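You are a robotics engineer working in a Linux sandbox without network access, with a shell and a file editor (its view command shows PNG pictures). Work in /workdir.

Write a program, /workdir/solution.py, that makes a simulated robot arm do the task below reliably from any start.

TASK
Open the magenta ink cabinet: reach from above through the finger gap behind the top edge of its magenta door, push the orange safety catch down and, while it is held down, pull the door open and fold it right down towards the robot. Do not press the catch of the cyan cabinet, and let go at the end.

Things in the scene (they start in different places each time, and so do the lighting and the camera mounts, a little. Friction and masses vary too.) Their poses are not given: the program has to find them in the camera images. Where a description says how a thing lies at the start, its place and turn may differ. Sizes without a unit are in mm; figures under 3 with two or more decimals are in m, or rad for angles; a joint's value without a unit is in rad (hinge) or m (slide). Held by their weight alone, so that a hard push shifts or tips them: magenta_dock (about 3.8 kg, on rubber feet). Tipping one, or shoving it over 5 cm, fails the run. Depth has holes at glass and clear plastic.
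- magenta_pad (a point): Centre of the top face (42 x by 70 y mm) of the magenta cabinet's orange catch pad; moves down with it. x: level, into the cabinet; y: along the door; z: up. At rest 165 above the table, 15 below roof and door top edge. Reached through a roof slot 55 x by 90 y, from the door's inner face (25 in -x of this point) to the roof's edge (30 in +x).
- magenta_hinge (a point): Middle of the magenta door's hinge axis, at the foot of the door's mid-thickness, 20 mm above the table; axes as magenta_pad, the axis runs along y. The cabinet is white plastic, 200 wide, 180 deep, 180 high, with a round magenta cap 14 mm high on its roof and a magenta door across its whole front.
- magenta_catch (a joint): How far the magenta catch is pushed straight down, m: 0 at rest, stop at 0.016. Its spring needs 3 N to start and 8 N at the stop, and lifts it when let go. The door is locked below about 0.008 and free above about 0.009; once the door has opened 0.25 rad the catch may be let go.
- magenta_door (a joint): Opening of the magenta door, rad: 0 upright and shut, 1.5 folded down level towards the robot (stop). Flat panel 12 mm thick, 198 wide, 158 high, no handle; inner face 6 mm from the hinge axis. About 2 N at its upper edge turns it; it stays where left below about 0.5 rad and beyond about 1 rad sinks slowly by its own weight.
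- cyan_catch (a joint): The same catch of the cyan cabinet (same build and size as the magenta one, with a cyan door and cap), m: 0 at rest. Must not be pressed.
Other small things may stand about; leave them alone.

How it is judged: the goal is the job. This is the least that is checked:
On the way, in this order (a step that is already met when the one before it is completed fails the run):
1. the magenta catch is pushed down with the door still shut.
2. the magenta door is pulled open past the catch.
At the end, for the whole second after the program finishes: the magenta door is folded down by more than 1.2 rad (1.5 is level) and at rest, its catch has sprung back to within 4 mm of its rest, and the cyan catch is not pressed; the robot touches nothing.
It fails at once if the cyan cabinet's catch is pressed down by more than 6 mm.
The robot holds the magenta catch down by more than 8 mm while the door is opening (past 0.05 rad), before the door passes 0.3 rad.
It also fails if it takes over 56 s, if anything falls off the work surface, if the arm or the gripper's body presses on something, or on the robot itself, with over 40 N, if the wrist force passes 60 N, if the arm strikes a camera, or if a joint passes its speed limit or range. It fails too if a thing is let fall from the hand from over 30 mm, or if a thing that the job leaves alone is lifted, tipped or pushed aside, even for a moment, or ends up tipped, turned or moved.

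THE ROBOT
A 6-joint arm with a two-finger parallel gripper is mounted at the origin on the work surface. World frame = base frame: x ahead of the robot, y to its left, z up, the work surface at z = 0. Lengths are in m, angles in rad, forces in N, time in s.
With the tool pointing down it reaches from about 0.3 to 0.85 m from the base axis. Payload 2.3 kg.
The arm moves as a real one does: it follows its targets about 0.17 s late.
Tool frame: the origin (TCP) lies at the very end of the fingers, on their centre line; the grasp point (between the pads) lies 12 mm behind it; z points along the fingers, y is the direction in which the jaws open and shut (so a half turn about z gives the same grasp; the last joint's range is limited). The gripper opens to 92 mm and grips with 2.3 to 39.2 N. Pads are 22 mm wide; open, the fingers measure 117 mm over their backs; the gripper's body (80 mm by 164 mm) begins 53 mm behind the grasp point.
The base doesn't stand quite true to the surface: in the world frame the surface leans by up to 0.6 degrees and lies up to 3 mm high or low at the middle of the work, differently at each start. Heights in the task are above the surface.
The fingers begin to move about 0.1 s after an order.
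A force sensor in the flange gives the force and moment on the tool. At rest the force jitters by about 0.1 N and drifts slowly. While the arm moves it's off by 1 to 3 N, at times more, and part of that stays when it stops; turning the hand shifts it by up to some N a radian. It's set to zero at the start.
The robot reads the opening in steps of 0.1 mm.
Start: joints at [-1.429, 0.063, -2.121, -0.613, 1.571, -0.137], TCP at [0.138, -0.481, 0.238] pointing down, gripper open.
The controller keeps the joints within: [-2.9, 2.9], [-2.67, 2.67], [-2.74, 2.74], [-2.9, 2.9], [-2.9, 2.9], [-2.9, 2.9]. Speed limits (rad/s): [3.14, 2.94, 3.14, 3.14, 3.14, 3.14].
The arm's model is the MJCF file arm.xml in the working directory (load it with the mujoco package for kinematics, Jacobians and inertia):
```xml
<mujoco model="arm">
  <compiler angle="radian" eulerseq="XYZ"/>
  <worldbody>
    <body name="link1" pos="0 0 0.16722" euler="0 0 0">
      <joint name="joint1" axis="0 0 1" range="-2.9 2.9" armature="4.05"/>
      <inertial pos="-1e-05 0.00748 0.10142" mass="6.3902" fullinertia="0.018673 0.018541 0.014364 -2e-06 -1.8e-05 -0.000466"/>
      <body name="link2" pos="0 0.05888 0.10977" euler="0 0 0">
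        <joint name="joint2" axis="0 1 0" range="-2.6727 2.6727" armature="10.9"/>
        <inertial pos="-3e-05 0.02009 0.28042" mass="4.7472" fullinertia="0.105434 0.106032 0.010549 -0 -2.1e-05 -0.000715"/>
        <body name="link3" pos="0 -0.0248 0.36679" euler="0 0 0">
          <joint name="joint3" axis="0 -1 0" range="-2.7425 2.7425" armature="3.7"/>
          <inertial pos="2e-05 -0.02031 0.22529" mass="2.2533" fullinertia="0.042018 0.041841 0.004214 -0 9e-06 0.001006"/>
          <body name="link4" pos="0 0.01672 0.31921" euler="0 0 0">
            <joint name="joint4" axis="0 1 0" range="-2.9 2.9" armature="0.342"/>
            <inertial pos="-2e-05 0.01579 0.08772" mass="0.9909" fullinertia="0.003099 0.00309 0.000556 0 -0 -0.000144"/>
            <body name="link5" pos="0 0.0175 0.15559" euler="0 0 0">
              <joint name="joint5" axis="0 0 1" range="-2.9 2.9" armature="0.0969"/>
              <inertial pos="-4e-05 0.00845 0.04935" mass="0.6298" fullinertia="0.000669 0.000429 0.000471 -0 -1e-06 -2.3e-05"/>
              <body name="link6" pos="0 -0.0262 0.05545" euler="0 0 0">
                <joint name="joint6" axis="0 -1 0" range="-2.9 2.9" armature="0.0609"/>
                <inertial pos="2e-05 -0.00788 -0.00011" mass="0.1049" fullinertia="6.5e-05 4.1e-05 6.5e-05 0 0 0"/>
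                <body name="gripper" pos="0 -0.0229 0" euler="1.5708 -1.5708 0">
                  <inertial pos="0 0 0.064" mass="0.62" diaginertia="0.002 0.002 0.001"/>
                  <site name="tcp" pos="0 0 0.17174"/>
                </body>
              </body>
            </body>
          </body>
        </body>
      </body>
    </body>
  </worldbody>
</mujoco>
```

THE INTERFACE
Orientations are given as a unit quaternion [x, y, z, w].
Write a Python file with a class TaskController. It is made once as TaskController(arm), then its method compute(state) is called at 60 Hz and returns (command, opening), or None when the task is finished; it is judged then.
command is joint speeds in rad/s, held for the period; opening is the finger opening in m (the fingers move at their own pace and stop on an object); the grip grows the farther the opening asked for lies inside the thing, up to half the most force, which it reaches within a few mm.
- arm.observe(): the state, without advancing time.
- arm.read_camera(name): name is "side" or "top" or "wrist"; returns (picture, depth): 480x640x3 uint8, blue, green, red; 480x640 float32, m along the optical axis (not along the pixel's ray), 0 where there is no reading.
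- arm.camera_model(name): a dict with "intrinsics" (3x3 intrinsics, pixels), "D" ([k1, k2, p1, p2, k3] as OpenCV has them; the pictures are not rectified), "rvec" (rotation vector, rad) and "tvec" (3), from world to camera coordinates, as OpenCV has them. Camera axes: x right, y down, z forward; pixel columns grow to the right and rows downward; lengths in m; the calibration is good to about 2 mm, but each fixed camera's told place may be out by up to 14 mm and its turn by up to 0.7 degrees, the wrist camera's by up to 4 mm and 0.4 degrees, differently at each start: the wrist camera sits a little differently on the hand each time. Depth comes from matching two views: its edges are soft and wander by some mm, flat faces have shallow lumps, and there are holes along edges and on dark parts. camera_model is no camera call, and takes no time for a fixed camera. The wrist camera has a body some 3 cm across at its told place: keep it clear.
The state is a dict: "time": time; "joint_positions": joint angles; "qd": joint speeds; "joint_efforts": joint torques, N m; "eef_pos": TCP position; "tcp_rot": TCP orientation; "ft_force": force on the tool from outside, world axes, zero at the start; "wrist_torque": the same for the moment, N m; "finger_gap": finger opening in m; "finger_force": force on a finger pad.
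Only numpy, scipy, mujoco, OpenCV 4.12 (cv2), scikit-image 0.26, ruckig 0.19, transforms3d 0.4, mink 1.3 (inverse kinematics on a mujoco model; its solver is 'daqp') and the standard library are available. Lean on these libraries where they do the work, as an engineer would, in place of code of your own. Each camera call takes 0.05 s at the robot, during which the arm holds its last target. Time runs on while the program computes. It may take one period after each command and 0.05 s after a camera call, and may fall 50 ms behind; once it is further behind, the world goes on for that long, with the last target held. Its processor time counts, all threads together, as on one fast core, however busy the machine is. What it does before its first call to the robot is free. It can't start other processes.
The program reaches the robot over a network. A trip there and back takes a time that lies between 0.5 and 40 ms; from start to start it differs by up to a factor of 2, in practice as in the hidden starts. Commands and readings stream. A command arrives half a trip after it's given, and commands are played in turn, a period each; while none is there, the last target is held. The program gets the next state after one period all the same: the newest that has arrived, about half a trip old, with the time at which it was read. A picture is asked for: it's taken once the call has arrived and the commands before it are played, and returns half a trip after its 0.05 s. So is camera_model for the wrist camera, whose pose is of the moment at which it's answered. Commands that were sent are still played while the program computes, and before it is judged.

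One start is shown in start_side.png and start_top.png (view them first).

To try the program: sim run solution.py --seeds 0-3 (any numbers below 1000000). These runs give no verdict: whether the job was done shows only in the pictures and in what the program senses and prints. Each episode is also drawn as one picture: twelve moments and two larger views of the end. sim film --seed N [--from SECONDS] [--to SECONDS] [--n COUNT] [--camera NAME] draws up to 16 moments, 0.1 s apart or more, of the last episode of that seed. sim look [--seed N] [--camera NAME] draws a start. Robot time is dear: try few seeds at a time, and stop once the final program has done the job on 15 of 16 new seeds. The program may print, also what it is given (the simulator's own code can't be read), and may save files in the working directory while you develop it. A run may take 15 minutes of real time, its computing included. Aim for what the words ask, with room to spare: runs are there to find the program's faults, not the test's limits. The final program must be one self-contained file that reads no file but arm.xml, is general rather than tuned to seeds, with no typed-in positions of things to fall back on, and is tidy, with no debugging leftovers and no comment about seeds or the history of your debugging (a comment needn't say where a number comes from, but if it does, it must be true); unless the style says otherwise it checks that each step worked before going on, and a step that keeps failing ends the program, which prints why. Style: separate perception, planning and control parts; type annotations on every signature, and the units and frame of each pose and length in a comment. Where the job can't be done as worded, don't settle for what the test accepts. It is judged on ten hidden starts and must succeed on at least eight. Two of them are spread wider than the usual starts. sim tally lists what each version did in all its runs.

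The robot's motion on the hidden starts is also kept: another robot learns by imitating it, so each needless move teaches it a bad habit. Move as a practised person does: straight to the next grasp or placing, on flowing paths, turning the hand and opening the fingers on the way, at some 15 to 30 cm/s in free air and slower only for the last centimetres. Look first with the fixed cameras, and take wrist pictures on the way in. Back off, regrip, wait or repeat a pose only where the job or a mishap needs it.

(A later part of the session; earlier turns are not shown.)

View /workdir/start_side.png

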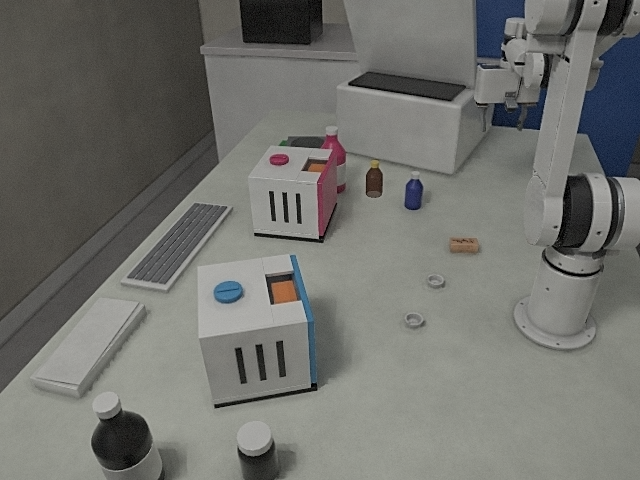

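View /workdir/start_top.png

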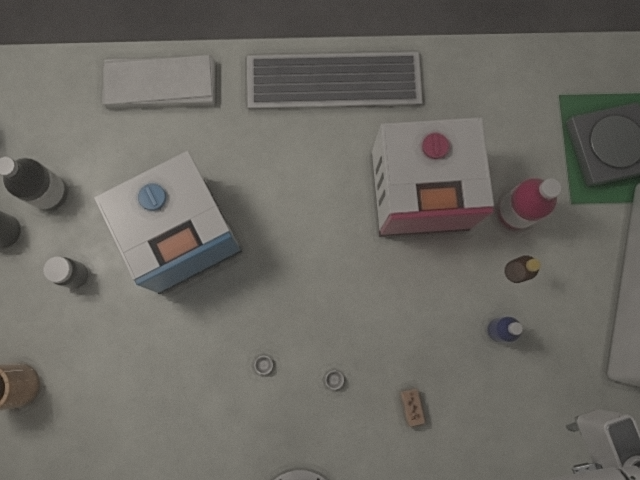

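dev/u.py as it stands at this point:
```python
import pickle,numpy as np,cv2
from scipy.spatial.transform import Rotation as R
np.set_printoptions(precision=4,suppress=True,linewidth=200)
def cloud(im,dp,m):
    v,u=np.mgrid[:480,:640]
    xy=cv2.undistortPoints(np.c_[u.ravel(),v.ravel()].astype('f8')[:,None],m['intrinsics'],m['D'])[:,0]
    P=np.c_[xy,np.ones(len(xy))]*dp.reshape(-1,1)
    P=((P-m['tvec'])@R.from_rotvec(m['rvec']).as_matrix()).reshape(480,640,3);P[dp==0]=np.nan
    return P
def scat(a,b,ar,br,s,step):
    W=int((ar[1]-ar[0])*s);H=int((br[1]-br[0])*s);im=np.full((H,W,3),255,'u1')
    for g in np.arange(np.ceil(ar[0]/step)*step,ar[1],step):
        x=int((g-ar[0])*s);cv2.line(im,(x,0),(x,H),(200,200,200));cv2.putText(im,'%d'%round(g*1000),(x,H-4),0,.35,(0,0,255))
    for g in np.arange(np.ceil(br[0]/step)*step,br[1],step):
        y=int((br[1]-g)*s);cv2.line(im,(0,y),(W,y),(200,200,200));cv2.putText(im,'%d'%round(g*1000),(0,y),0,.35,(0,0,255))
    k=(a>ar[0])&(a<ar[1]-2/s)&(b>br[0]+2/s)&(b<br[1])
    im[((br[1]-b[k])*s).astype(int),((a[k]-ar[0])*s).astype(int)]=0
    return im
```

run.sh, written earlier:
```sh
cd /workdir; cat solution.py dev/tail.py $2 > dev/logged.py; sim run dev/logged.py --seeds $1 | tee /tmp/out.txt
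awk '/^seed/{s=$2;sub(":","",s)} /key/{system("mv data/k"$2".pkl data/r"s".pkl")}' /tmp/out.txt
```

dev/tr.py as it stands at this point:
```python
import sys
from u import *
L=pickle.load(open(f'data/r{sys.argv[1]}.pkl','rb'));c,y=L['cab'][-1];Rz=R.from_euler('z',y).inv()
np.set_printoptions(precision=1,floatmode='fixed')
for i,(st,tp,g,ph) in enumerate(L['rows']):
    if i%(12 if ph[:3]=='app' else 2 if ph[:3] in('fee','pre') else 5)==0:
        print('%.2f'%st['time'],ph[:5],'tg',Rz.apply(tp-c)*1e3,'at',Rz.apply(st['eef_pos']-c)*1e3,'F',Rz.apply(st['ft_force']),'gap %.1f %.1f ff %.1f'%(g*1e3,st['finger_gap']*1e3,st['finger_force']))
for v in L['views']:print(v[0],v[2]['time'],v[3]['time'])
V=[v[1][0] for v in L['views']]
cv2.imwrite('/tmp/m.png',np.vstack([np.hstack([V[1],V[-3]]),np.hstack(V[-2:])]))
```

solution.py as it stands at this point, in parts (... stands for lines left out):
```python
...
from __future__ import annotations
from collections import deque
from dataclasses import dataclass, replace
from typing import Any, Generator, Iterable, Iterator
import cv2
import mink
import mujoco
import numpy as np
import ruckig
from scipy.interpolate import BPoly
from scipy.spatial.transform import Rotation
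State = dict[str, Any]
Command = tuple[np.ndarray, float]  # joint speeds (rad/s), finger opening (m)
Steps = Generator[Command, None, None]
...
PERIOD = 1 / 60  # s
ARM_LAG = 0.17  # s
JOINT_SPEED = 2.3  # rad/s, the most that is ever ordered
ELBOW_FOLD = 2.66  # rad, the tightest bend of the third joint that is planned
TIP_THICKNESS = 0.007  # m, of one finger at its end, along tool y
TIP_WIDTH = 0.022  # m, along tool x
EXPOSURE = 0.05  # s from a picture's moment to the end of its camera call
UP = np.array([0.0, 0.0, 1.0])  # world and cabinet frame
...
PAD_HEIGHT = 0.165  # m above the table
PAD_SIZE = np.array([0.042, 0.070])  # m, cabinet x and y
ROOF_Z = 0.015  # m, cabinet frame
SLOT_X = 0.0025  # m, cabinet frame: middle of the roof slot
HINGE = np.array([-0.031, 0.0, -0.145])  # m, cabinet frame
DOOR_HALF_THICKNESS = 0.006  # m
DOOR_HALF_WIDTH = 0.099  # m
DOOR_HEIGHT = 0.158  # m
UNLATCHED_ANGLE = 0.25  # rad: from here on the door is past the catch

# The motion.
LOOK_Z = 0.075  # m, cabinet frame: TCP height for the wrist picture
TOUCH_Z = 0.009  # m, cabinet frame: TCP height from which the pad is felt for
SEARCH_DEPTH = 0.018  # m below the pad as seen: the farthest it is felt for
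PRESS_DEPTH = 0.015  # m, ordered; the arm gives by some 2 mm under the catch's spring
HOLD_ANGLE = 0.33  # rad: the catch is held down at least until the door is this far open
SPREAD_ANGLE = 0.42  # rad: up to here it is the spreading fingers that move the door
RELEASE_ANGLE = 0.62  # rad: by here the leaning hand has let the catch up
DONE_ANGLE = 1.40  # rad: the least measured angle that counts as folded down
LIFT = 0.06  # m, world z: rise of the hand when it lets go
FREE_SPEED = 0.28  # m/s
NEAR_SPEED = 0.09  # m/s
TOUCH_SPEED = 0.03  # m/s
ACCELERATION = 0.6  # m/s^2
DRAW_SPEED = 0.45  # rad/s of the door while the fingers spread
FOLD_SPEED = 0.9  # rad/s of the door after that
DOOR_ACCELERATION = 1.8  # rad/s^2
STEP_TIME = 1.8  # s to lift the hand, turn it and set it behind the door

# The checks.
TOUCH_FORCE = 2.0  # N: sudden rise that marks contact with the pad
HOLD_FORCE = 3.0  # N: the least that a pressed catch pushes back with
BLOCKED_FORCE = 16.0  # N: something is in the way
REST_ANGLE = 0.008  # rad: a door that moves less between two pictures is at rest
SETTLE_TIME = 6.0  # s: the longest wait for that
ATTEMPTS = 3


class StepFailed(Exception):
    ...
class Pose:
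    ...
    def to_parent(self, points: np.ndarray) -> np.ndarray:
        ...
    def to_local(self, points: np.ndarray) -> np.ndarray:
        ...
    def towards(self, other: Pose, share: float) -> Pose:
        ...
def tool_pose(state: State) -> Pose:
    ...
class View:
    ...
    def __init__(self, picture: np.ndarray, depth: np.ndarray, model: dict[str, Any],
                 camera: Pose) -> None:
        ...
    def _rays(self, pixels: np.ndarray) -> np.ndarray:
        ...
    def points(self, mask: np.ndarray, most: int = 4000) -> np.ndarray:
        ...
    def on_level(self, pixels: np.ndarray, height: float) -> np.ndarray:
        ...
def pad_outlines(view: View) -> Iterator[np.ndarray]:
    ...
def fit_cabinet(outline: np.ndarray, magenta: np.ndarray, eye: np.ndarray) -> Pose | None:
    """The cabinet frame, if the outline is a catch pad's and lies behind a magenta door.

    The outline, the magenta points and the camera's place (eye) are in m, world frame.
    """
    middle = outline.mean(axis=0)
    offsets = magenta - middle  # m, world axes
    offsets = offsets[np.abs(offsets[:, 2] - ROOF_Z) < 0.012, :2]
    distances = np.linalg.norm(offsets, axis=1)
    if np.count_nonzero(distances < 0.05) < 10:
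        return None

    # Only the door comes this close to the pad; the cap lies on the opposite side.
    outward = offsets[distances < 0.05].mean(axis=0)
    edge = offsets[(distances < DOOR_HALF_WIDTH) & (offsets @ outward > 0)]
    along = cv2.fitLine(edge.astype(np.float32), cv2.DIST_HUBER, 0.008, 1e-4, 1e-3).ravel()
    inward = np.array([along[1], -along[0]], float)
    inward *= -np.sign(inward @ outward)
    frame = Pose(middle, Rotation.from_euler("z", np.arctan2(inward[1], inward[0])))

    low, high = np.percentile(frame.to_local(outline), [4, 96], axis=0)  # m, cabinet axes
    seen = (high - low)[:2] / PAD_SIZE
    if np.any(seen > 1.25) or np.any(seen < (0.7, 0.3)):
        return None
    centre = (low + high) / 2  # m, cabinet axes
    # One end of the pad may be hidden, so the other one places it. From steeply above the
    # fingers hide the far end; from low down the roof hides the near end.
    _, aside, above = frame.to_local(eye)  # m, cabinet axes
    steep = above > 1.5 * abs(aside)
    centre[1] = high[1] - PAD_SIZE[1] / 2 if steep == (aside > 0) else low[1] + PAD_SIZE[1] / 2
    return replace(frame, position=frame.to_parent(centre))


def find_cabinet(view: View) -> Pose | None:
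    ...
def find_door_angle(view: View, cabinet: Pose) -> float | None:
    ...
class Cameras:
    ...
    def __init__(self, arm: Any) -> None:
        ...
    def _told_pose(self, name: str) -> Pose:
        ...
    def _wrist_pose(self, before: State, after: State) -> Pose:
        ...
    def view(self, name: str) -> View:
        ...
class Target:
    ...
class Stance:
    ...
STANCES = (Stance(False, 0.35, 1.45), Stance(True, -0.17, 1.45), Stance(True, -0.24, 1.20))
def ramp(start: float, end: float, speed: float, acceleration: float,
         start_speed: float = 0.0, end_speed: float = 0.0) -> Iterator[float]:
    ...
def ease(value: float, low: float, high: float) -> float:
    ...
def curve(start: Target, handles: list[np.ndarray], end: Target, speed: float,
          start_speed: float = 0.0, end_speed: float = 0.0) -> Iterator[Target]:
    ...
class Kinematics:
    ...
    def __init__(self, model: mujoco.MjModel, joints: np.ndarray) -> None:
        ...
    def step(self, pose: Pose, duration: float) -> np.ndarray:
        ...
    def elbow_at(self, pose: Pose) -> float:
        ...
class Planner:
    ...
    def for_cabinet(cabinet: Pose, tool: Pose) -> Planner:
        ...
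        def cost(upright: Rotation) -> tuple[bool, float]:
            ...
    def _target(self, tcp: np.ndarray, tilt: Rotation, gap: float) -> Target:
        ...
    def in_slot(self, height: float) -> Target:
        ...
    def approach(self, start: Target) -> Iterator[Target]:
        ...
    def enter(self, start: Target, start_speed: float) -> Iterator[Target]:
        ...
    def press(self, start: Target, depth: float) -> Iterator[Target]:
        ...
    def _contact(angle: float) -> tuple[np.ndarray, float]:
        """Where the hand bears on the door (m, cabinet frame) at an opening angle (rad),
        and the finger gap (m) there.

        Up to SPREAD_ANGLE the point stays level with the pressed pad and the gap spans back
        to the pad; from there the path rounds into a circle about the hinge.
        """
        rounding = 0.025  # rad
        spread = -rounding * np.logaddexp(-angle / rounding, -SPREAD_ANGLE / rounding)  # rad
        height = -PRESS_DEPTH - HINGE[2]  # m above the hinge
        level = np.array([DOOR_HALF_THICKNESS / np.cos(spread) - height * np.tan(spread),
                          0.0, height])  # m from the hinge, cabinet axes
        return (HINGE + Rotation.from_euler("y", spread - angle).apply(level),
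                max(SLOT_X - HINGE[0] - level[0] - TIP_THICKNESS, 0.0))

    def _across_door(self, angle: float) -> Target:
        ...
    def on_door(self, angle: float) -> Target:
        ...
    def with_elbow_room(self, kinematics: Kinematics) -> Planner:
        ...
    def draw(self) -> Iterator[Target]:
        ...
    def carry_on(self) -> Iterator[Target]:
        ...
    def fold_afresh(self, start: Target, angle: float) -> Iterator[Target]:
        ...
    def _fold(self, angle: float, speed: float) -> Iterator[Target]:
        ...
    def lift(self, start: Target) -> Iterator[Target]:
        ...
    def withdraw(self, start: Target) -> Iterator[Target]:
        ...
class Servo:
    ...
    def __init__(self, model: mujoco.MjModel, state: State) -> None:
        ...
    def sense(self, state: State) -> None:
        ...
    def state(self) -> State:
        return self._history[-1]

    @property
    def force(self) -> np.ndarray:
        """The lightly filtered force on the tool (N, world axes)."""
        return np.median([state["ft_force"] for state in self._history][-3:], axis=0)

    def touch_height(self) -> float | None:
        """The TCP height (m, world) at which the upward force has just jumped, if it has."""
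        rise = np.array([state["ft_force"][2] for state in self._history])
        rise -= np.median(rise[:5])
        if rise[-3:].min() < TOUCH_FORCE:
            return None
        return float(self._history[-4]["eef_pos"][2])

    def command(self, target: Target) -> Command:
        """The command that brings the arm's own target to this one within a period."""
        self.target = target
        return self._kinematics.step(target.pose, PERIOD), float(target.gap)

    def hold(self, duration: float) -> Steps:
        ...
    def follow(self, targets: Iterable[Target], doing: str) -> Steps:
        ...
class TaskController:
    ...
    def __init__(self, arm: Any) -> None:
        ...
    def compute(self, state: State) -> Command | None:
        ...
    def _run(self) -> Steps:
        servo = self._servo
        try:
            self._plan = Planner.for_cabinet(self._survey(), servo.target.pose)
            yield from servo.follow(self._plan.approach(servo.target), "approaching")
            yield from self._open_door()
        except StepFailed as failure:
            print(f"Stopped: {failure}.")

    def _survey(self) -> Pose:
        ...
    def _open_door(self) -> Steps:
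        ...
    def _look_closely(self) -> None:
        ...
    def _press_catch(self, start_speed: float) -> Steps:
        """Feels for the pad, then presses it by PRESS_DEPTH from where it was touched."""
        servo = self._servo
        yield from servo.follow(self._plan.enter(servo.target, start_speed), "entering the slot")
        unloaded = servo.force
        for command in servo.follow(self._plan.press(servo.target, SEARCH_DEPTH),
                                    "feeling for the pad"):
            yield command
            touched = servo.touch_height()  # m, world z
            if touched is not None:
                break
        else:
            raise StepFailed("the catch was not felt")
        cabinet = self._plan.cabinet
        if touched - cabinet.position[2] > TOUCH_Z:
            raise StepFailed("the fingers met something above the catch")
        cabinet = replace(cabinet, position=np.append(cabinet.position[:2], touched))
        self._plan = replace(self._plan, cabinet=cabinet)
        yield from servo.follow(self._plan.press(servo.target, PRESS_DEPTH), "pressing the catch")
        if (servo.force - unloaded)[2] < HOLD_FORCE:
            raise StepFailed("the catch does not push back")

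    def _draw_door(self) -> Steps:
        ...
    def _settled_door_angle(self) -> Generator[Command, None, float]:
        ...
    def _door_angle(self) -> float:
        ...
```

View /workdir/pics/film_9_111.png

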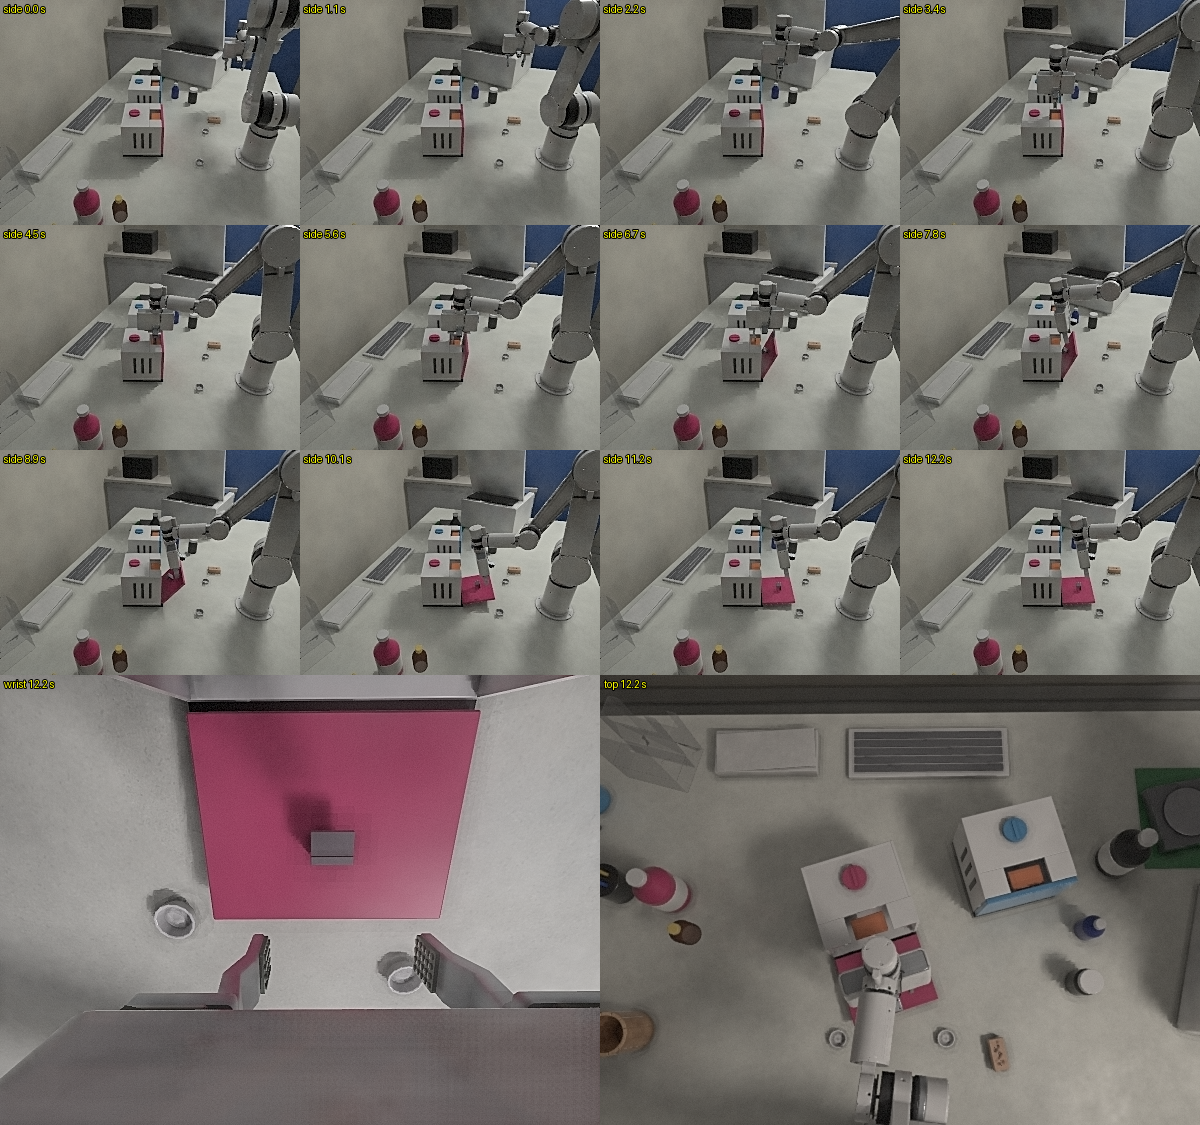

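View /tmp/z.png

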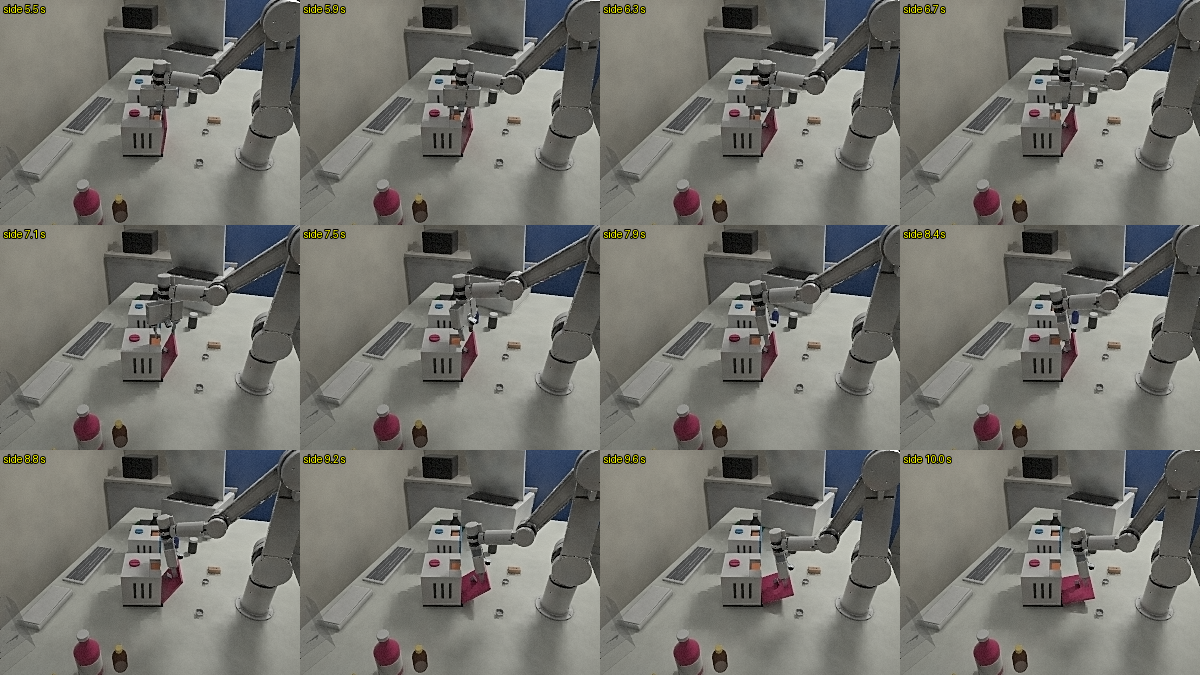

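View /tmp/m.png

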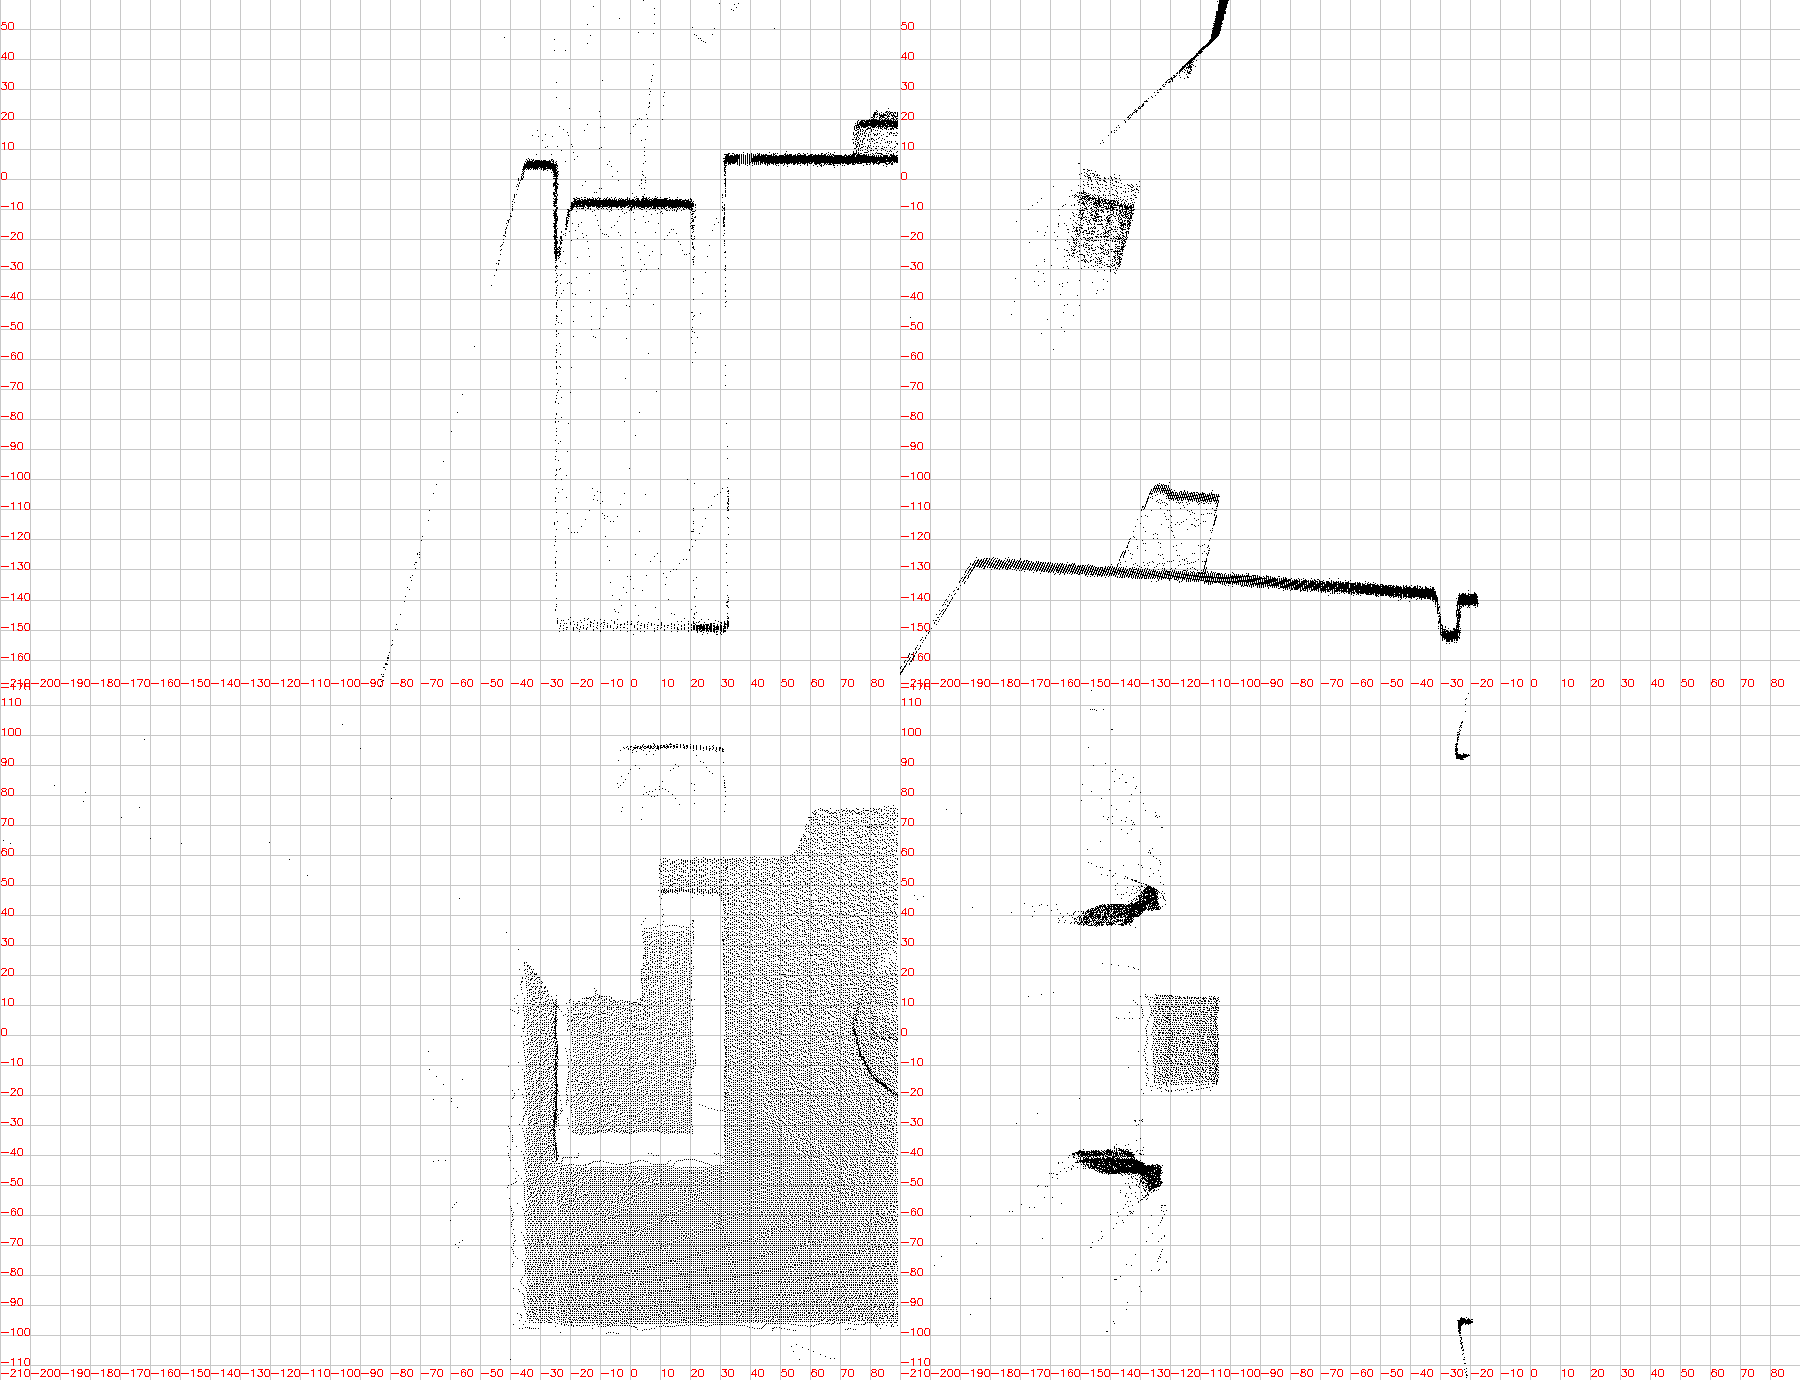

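```bash
cd /workdir; python - <<'E'
s=open('solution.py').read()
def between(a,b,new):
    global s
    i=s.index(a);j=s.index(b,i) if b else len(s);s=s[:i]+new+s[j:]
def rep(a,b):
    global s
    assert a in s,a
    s=s.replace(a,b)
between("TOUCH_FORCE =","HOLD_FORCE","TOUCH_FORCES = (1.5, 0.5)  # N: sudden rises, at the wrist and at a finger, that mark a touch\n")
between("    def touch_height","    def command",'''    def touch_height(self) -> float | None:
        """The TCP height (m, world z) at which the fingers have just touched down, if so."""
        forces = np.array([(state["ft_force"][2], state["finger_force"])
                           for state in self._history])  # N
        if np.any(forces[-3:] - np.median(forces[:5], axis=0) < TOUCH_FORCES):
            return None
        return float(self._history[-4]["eef_pos"][2])

''')
rep('''        return (HINGE + Rotation.from_euler("y", spread - angle).apply(level),
                max(SLOT_X - HINGE[0] - level[0] - TIP_THICKNESS, 0.0))
''','''        gap = max(SLOT_X - HINGE[0] - level[0] - TIP_THICKNESS, 0.0)  # m
        return (HINGE + Rotation.from_euler("y", spread - angle).apply(level),
                gap + SPREAD_SLACK * ease(gap, 0.0, PAD_SIZE[0] / 2))
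''')
rep("HOLD_ANGLE = ","SPREAD_SLACK = 0.003  # m of extra gap, so that the rear finger does not drag at the pad\nHOLD_ANGLE = ")
rep('''            print(f"Stopped: {failure}.")
''','''            print(f"Stopped: {failure}.")
            yield from servo.hold(ARM_LAG)
''')
rep("(0.7, 0.3)","(0.7, 0.2)")
open('solution.py','w').write(s)
E
python dev/off2.py | tail -6
cat > dev/f1.py <<'E'
PRESS_DEPTH=0.006
_w=Planner.withdraw
def _ww(self,s):
    global PRESS_DEPTH; PRESS_DEPTH=0.015; return _w(self,s)
Planner.withdraw=_ww
HOLD_FORCE=0
E
cat > dev/f2.py <<'E'
_c=Planner.carry_on
def _cc(self):
    for i,t in enumerate(_c(self)):
        if i==35: raise StepFailed('injected')
        yield t
Planner.carry_on=_cc
Planner.for_cabinet=staticmethod(lambda c,t: Planner(c,Rotation.from_euler("xz",[np.pi,np.pi/2])))
E
cat > dev/sum.py <<'E'
import sys;sys.path.insert(0,'.')
from u import *
import solution as S
T=[]
for sd in sys.argv[1:]:
    L=pickle.load(open(f'data/r{sd}.pkl','rb'));c,y=L['cab'][-1];Rz=R.from_euler('z',y).inv();rows=L['rows']
    F=np.array([Rz.apply(r[0]['ft_force']) for r in rows]);P=np.array([Rz.apply(r[0]['eef_pos']-c) for r in rows])*1e3;ph=np.array([r[3][:4] for r in rows]);g=np.array([r[0]['finger_gap'] for r in rows]);ff=np.array([r[0]['finger_force'] for r in rows])
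    from scipy.ndimage import median_filter
    F=median_filter(F,(3,1));mx=lambda p:np.linalg.norm(F[ph==p]-F[ph==p][0],axis=1).max()
    k=(ph=='draw')&(g>.02);b=np.median(F[ph=='feel'],0)
    def fx(v):
        m=L['models'][v[0]];r=R.from_rotvec(m['rvec']).inv();return S.View(*v[1],m,S.Pose(-r.apply(m['tvec']),r))
    V=L['views'];a,e=fx(V[0]),fx(V[-2])
    def cap(v):
        p=v.points(v.magenta,10**6);q=Rz.apply(p-c);return q[(q[:,0]>.05)&(q[:,2]>0)&(abs(q[:,1])<.06)].mean(0)
    def padz(v):
        q=Rz.apply(v.points(v.orange)-c);q=q[np.hypot(q[:,0],q[:,1])<.06];return np.median(q[:,2])
    print(sd,'depth %.1f..%.1f Fx %.1f..%.1f Fz>%.1f | guard app %.1f draw %.1f fold %.1f | zerr %.1f coarse'%(-P[k,2].max(),-P[k,2].min(),(F[k]-b)[:,0].min(),(F[k]-b)[:,0].max(),(F[k]-b)[:,2].min(),mx('appr'),mx('draw'),mx('fold'),(L['cab'][1][0][2]-c[2])*1e3),(Rz.apply(L['cab'][0][0]-c)[:2]*1e3).round(),'| cap moved',((cap(e)-cap(a))[:2]*1e3).round(1),'pad dz %.1f'%((padz(e)-padz(a))*1e3),'ff end',ff[-1])
    t=np.hstack([cv2.resize(V[i][1][0],(320,240)) for i in(0,-2,-3)]);cv2.putText(t,sd,(5,20),0,.7,(0,255,255),2);T.append(t)
if len(T)%2:T.append(T[0]*0)
cv2.imwrite('/tmp/m.png',np.vstack([np.hstack(T[i:i+2]) for i in range(0,len(T),2)]))
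E
bash dev/run.sh 115 dev/f1.py; bash dev/run.sh 119 dev/f2.py; bash dev/run.sh 139; bash dev/run.sh 110; python dev/sum.py 115 119 139 110; python dev/tr.py 115 | grep -E "press|drawi" | head -50;  python dev/sum.py 115 119 139 110 >/dev/null
```

View /tmp/m.png

```text
0.55 -0.4 0 ms 2 q3 2.18/2.59 [0.2 0.8 0.7 1.8 0.3 0.1] err0.0001 j4 0.199 body 19 cam 87 finger-roof 17 z at pad edge 3 T 4.0
0.55 0 0 ms 2 q3 2.18/2.64 [0.1 0.9 0.8 1.9 0.1 0.1] err0.0001 j4 0.182 body 19 cam 87 finger-roof 17 z at pad edge 3 T 4.0
0.58 -0.4 0 ms 2 q3 2.17/2.49 [0.2 0.7 0.7 1.7 0.3 0.1] err0.0001 j4 0.228 body 19 cam 87 finger-roof 17 z at pad edge 3 T 4.0
0.58 0 0 ms 2 q3 2.17/2.55 [0.1 0.8 0.8 1.8 0.1 0. ] err0.0001 j4 0.212 body 19 cam 87 finger-roof 17 z at pad edge 3 T 4.0
0.76 -0.4 0 ms 2 q3 2.13/1.89 [0.1 0.4 0.9 1.6 0.3 0.1] err0.0001 j4 0.406 body 19 cam 87 finger-roof 17 z at pad edge 3 T 4.0
0.76 0 0 ms 2 q3 2.13/1.95 [0.  0.4 1.  1.7 0.1 0. ] err0.0001 j4 0.391 body 19 cam 87 finger-roof 17 z at pad edge 3 T 4.0
seed 115: ran (13.69 s)
  peaks (forces smoothed over 0.04 s; joint_speed as a share of its limit): {'wrist_N': 14.49, 'joint_speed': 0.41}
  printed:
    t0.00 cab [ 0.4529 -0.3184  0.165 ] -0.103
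    t1.97 cab [ 0.4618 -0.3276  0.1607] -0.119
    t3.30 cab [ 0.4618 -0.3276  0.1654] -0.119
    Attempt 1 failed: met 18 N while drawing the door open.
    t6.01 cab [ 0.454  -0.3256  0.1608] -0.12
    t7.51 cab [ 0.454  -0.3256  0.1654] -0.12
    Done: the door rests at 1.53 rad.
    key 10970
seed 115 drawn, picture: /workdir/pics/film_10_115.png
1 run
seed 119: ran (11.98 s, 0.07 s of it while the program computed)
  peaks (forces smoothed over 0.04 s; joint_speed as a share of its limit): {'wrist_N': 9.94, 'joint_speed': 0.33}
  printed:
    t0.00 cab [0.5725 0.2486 0.165 ] -0.418
    t3.68 cab [0.5734 0.2343 0.1675] -0.433
    t5.15 cab [0.5734 0.2343 0.1654] -0.433
    Attempt 1 failed: injected.
    Done: the door rests at 1.48 rad.
    key 468
seed 119 drawn, picture: /workdir/pics/film_11_119.png
1 run
seed 139: ran (12.87 s, 0.05 s of it while the program computed)
  peaks (forces smoothed over 0.04 s; joint_speed as a share of its limit): {'wrist_N': 9.64, 'joint_speed': 0.55}
  printed:
    t0.00 cab [0.5191 0.0964 0.165 ] -0.192
    t3.13 cab [0.5087 0.1085 0.168 ] -0.218
    t4.58 cab [0.5087 0.1085 0.1671] -0.218
    Done: the door rests at 1.47 rad.
    key 21873
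seed 139 drawn, picture: /workdir/pics/film_12_139.png
1 run
seed 110: ran (10.16 s)
  peaks (forces smoothed over 0.04 s; joint_speed as a share of its limit): {'wrist_N': 10.6, 'joint_speed': 0.52}
  printed:
    t0.00 cab [ 0.5121 -0.1287  0.165 ] 0.035
    t2.50 cab [ 0.5308 -0.1287  0.1658] 0.017
    t3.98 cab [ 0.5308 -0.1287  0.1652] 0.017
    Done: the door rests at 1.49 rad.
    key 88188
seed 110 drawn, picture: /workdir/pics/film_13_110.png
1 run
115 depth 4.7..13.0 Fx -3.3..15.3 Fz>-6.1 | guard app 2.2 draw 17.6 fold 9.8 | zerr -4.7 coarse [-2.  7.] | cap moved [-7.6  0.2] pad dz 0.1 ff end 0.0
119 depth 12.6..12.8 Fx 6.7..8.3 Fz>4.9 | guard app 8.0 draw 11.1 fold 11.3 | zerr 2.0 coarse [-7. 13.] | cap moved [-0.1 -0.1] pad dz 0.3 ff end 0.0
139 depth 12.5..12.7 Fx 6.1..8.4 Fz>4.9 | guard app 3.3 draw 11.8 fold 12.0 | zerr 0.9 coarse [ 13. -10.] | cap moved [ 0.1 -0. ] pad dz 0.0 ff end 0.0
110 depth 14.8..15.1 Fx -6.7..-4.5 Fz>5.0 | guard app 3.1 draw 5.6 fold 10.4 | zerr 0.6 coarse [-19.   0.] | cap moved [ 0.1 -0.2] pad dz -0.1 ff end 0.0
3.30 press tg [10.4 -1.1 -8.2] at [11.3 -1.7 -1.4] F [-0.7  2.6  4.3] gap 0.0 0.5 ff 1.5
3.33 press tg [10.4 -1.1 -9.1] at [11.3 -1.7 -2.4] F [-1.1  2.9  4.1] gap 0.0 0.5 ff 1.7
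3.37 press tg [10.4 -1.1 -9.7] at [11.3 -1.7 -3.4] F [-1.4  2.7  4.3] gap 0.0 0.5 ff 1.8
3.40 press tg [10.4 -1.1 -9.9] at [11.3 -1.7 -4.5] F [-1.2  2.3  4.6] gap 0.0 0.5 ff 2.0
3.43 press tg [10.4 -1.1 -9.6] at [11.3 -1.7 -5.5] F [-1.0  2.1  5.2] gap 0.0 0.5 ff 2.2
3.47 press tg [10.4 -1.1 -8.9] at [11.2 -1.7 -6.5] F [-0.9  1.4  5.2] gap 0.0 0.5 ff 2.3
3.50 press tg [10.4 -1.1 -8.1] at [11.2 -1.7 -7.4] F [-0.7  1.5  5.2] gap 0.0 0.4 ff 2.5
3.53 press tg [10.4 -1.1 -7.2] at [11.2 -1.6 -8.1] F [0.4 0.5 4.8] gap 0.0 0.4 ff 2.5
3.57 press tg [10.4 -1.1 -6.5] at [11.1 -1.6 -8.4] F [0.3 0.5 5.1] gap 0.0 0.4 ff 2.6
3.60 press tg [10.4 -1.1 -6.1] at [11.1 -1.6 -8.4] F [0.4 0.6 5.4] gap 0.0 0.4 ff 2.6
3.63 press tg [10.4 -1.1 -6.0] at [11.2 -1.6 -8.1] F [0.1 0.6 5.1] gap 0.0 0.4 ff 2.5
3.68 drawi tg [10.4 -1.1 -6.0] at [11.0 -1.5 -7.6] F [ 1.8 -0.8  4.8] gap 0.0 0.4 ff 2.4
3.77 drawi tg [10.2 -1.1 -6.0] at [11.0 -1.5 -6.0] F [ 1.3 -0.7  4.7] gap 0.5 0.4 ff 2.2
3.85 drawi tg [ 9.2 -1.1 -6.0] at [11.0 -1.5 -5.2] F [ 2.1 -0.7  4.2] gap 2.7 0.5 ff 2.1
3.93 drawi tg [ 7.6 -1.1 -6.0] at [11.1 -1.6 -4.9] F [4.2 0.1 4.2] gap 7.0 1.0 ff 2.0
4.02 drawi tg [ 5.6 -1.1 -6.0] at [10.6 -1.7 -4.7] F [4.0 0.9 4.2] gap 13.0 3.4 ff 2.0
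4.10 drawi tg [ 3.5 -1.1 -6.0] at [ 8.7 -1.4 -5.2] F [4.0 1.0 3.5] gap 19.2 7.9 ff 2.1
4.18 drawi tg [ 1.1 -1.1 -6.0] at [ 6.3 -1.1 -5.6] F [3.7 0.8 4.3] gap 24.7 13.8 ff 2.2
4.27 drawi tg [-1.5 -1.1 -6.0] at [ 4.0 -1.1 -5.6] F [4.3 1.3 4.2] gap 29.9 19.8 ff 2.2
4.35 drawi tg [-4.1 -1.1 -6.0] at [ 1.7 -1.2 -5.5] F [4.7 1.7 4.0] gap 35.1 25.3 ff 2.9
4.43 drawi tg [-0.0 -1.0 -5.1] at [-0.0 -1.0 -5.1] F [15.7 -1.5 -5.8] gap 0.0 28.8 ff 19.6
4.52 drawi tg [-0.0 -1.0 -4.4] at [-1.9 -0.4 -5.2] F [11.4  0.1 -0.7] gap 0.0 35.0 ff 13.7
4.60 drawi tg [-0.0 -1.0 -0.5] at [-2.2 -0.6 -5.2] F [3.5 1.5 3.7] gap 0.0 34.1 ff 1.8
4.68 drawi tg [ 0.2 -1.0  6.3] at [-2.6 -1.3 -5.1] F [-3.0  0.8  3.8] gap 0.0 25.0 ff 2.1
4.77 drawi tg [ 0.5 -1.0 13.8] at [-2.3 -1.1 -2.5] F [-1.7  1.1  1.9] gap 0.0 14.4 ff 1.6
4.85 drawi tg [ 1.1 -1.0 21.2] at [-1.3 -1.3  4.1] F [0.3 1.0 0.3] gap 0.0 4.0 ff 0.0
4.93 drawi tg [ 1.8 -1.0 28.6] at [-0.0 -1.6 13.0] F [ 0.6  0.7 -0.3] gap 0.0 0.7 ff 0.0
5.02 drawi tg [ 2.7 -1.0 36.0] at [ 1.2 -1.7 21.6] F [ 0.6  0.7 -0.1] gap 0.0 0.4 ff 0.0
5.10 drawi tg [ 3.8 -1.0 43.4] at [ 2.1 -1.6 29.3] F [ 0.4 -0.1 -1.0] gap 0.0 0.4 ff 0.0
5.18 drawi tg [ 5.0 -1.0 50.7] at [ 2.9 -1.5 36.5] F [ 0.1  0.8 -1.2] gap 0.0 0.4 ff 0.0
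5.27 drawi tg [ 6.5 -1.0 58.0] at [ 3.9 -1.5 43.8] F [-0.0  1.5 -0.5] gap 0.0 0.4 ff 0.0
5.35 drawi tg [ 8.0 -1.1 65.3] at [ 5.2 -1.5 51.2] F [ 0.5 -0.0 -0.6] gap 0.0 0.4 ff 0.0
5.43 drawi tg [ 9.5 -1.1 71.5] at [ 6.5 -1.5 58.5] F [ 0.5  0.4 -0.1] gap 0.0 0.4 ff 0.0
5.52 drawi tg [10.3 -1.1 74.5] at [ 8.1 -1.6 65.7] F [ 1.0  0.8 -0.5] gap 0.0 0.4 ff 0.0
5.60 drawi tg [10.4 -1.1 75.0] at [ 9.9 -1.8 72.0] F [-0.3  0.5 -0.2] gap 0.0 0.4 ff 0.0
5.68 drawi tg [10.4 -1.1 75.0] at [11.0 -1.9 75.5] F [ 0.1  0.8 -0.2] gap 0.0 0.4 ff 0.0
5.77 drawi tg [10.4 -1.1 75.0] at [10.9 -1.5 75.6] F [ 0.0  0.6 -0.4] gap 0.0 0.4 ff 0.0
5.91 drawi tg [10.4 -1.1 75.0] at [10.5 -1.2 75.2] F [-0.2  0.8 -0.3] gap 0.0 0.4 ff 0.0
5.99 drawi tg [10.4 -1.1 75.0] at [10.5 -1.2 75.2] F [ 0.0  0.7 -0.1] gap 0.0 0.4 ff 0.0
7.53 press tg [ 2.5  0.0 -8.5] at [ 3.4 -0.6 -1.8] F [-1.1  2.1  4.3] gap 0.0 0.5 ff 1.6
7.56 press tg [ 2.5  0.0 -9.5] at [ 3.4 -0.6 -2.8] F [-1.1  2.1  4.4] gap 0.0 0.5 ff 1.8
7.59 press tg [  2.5   0.0 -10.5] at [ 3.4 -0.6 -3.9] F [-1.4  2.2  4.9] gap 0.0 0.5 ff 1.9
7.62 press tg [  2.5   0.0 -11.5] at [ 3.4 -0.6 -4.9] F [-1.5  2.1  5.1] gap 0.0 0.5 ff 2.1
7.66 press tg [  2.5   0.0 -12.5] at [ 3.4 -0.6 -5.9] F [-1.3  2.0  4.8] gap 0.0 0.5 ff 2.2
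7.69 press tg [  2.5   0.0 -13.4] at [ 3.4 -0.6 -7.0] F [-1.9  2.3  4.8] gap 0.0 0.5 ff 2.4
7.72 press tg [  2.5   0.0 -14.3] at [ 3.4 -0.6 -8.0] F [-1.9  2.1  5.4] gap 0.0 0.5 ff 2.6
7.76 press tg [  2.5   0.0 -14.8] at [ 3.4 -0.6 -9.0] F [-1.5  1.9  5.8] gap 0.0 0.5 ff 2.7
7.79 press tg [  2.5   0.0 -15.0] at [  3.4  -0.6 -10.0] F [-1.6  1.7  6.2] gap 0.0 0.5 ff 2.9
7.83 press tg [  2.5   0.0 -15.0] at [  3.4  -0.6 -11.0] F [-1.2  2.4  6.6] gap 0.0 0.5 ff 3.0
7.84 drawi tg [  2.5   0.0 -15.0] at [  3.4  -0.6 -11.4] F [-1.4  2.6  6.3] gap 0.0 0.5 ff 3.1
```

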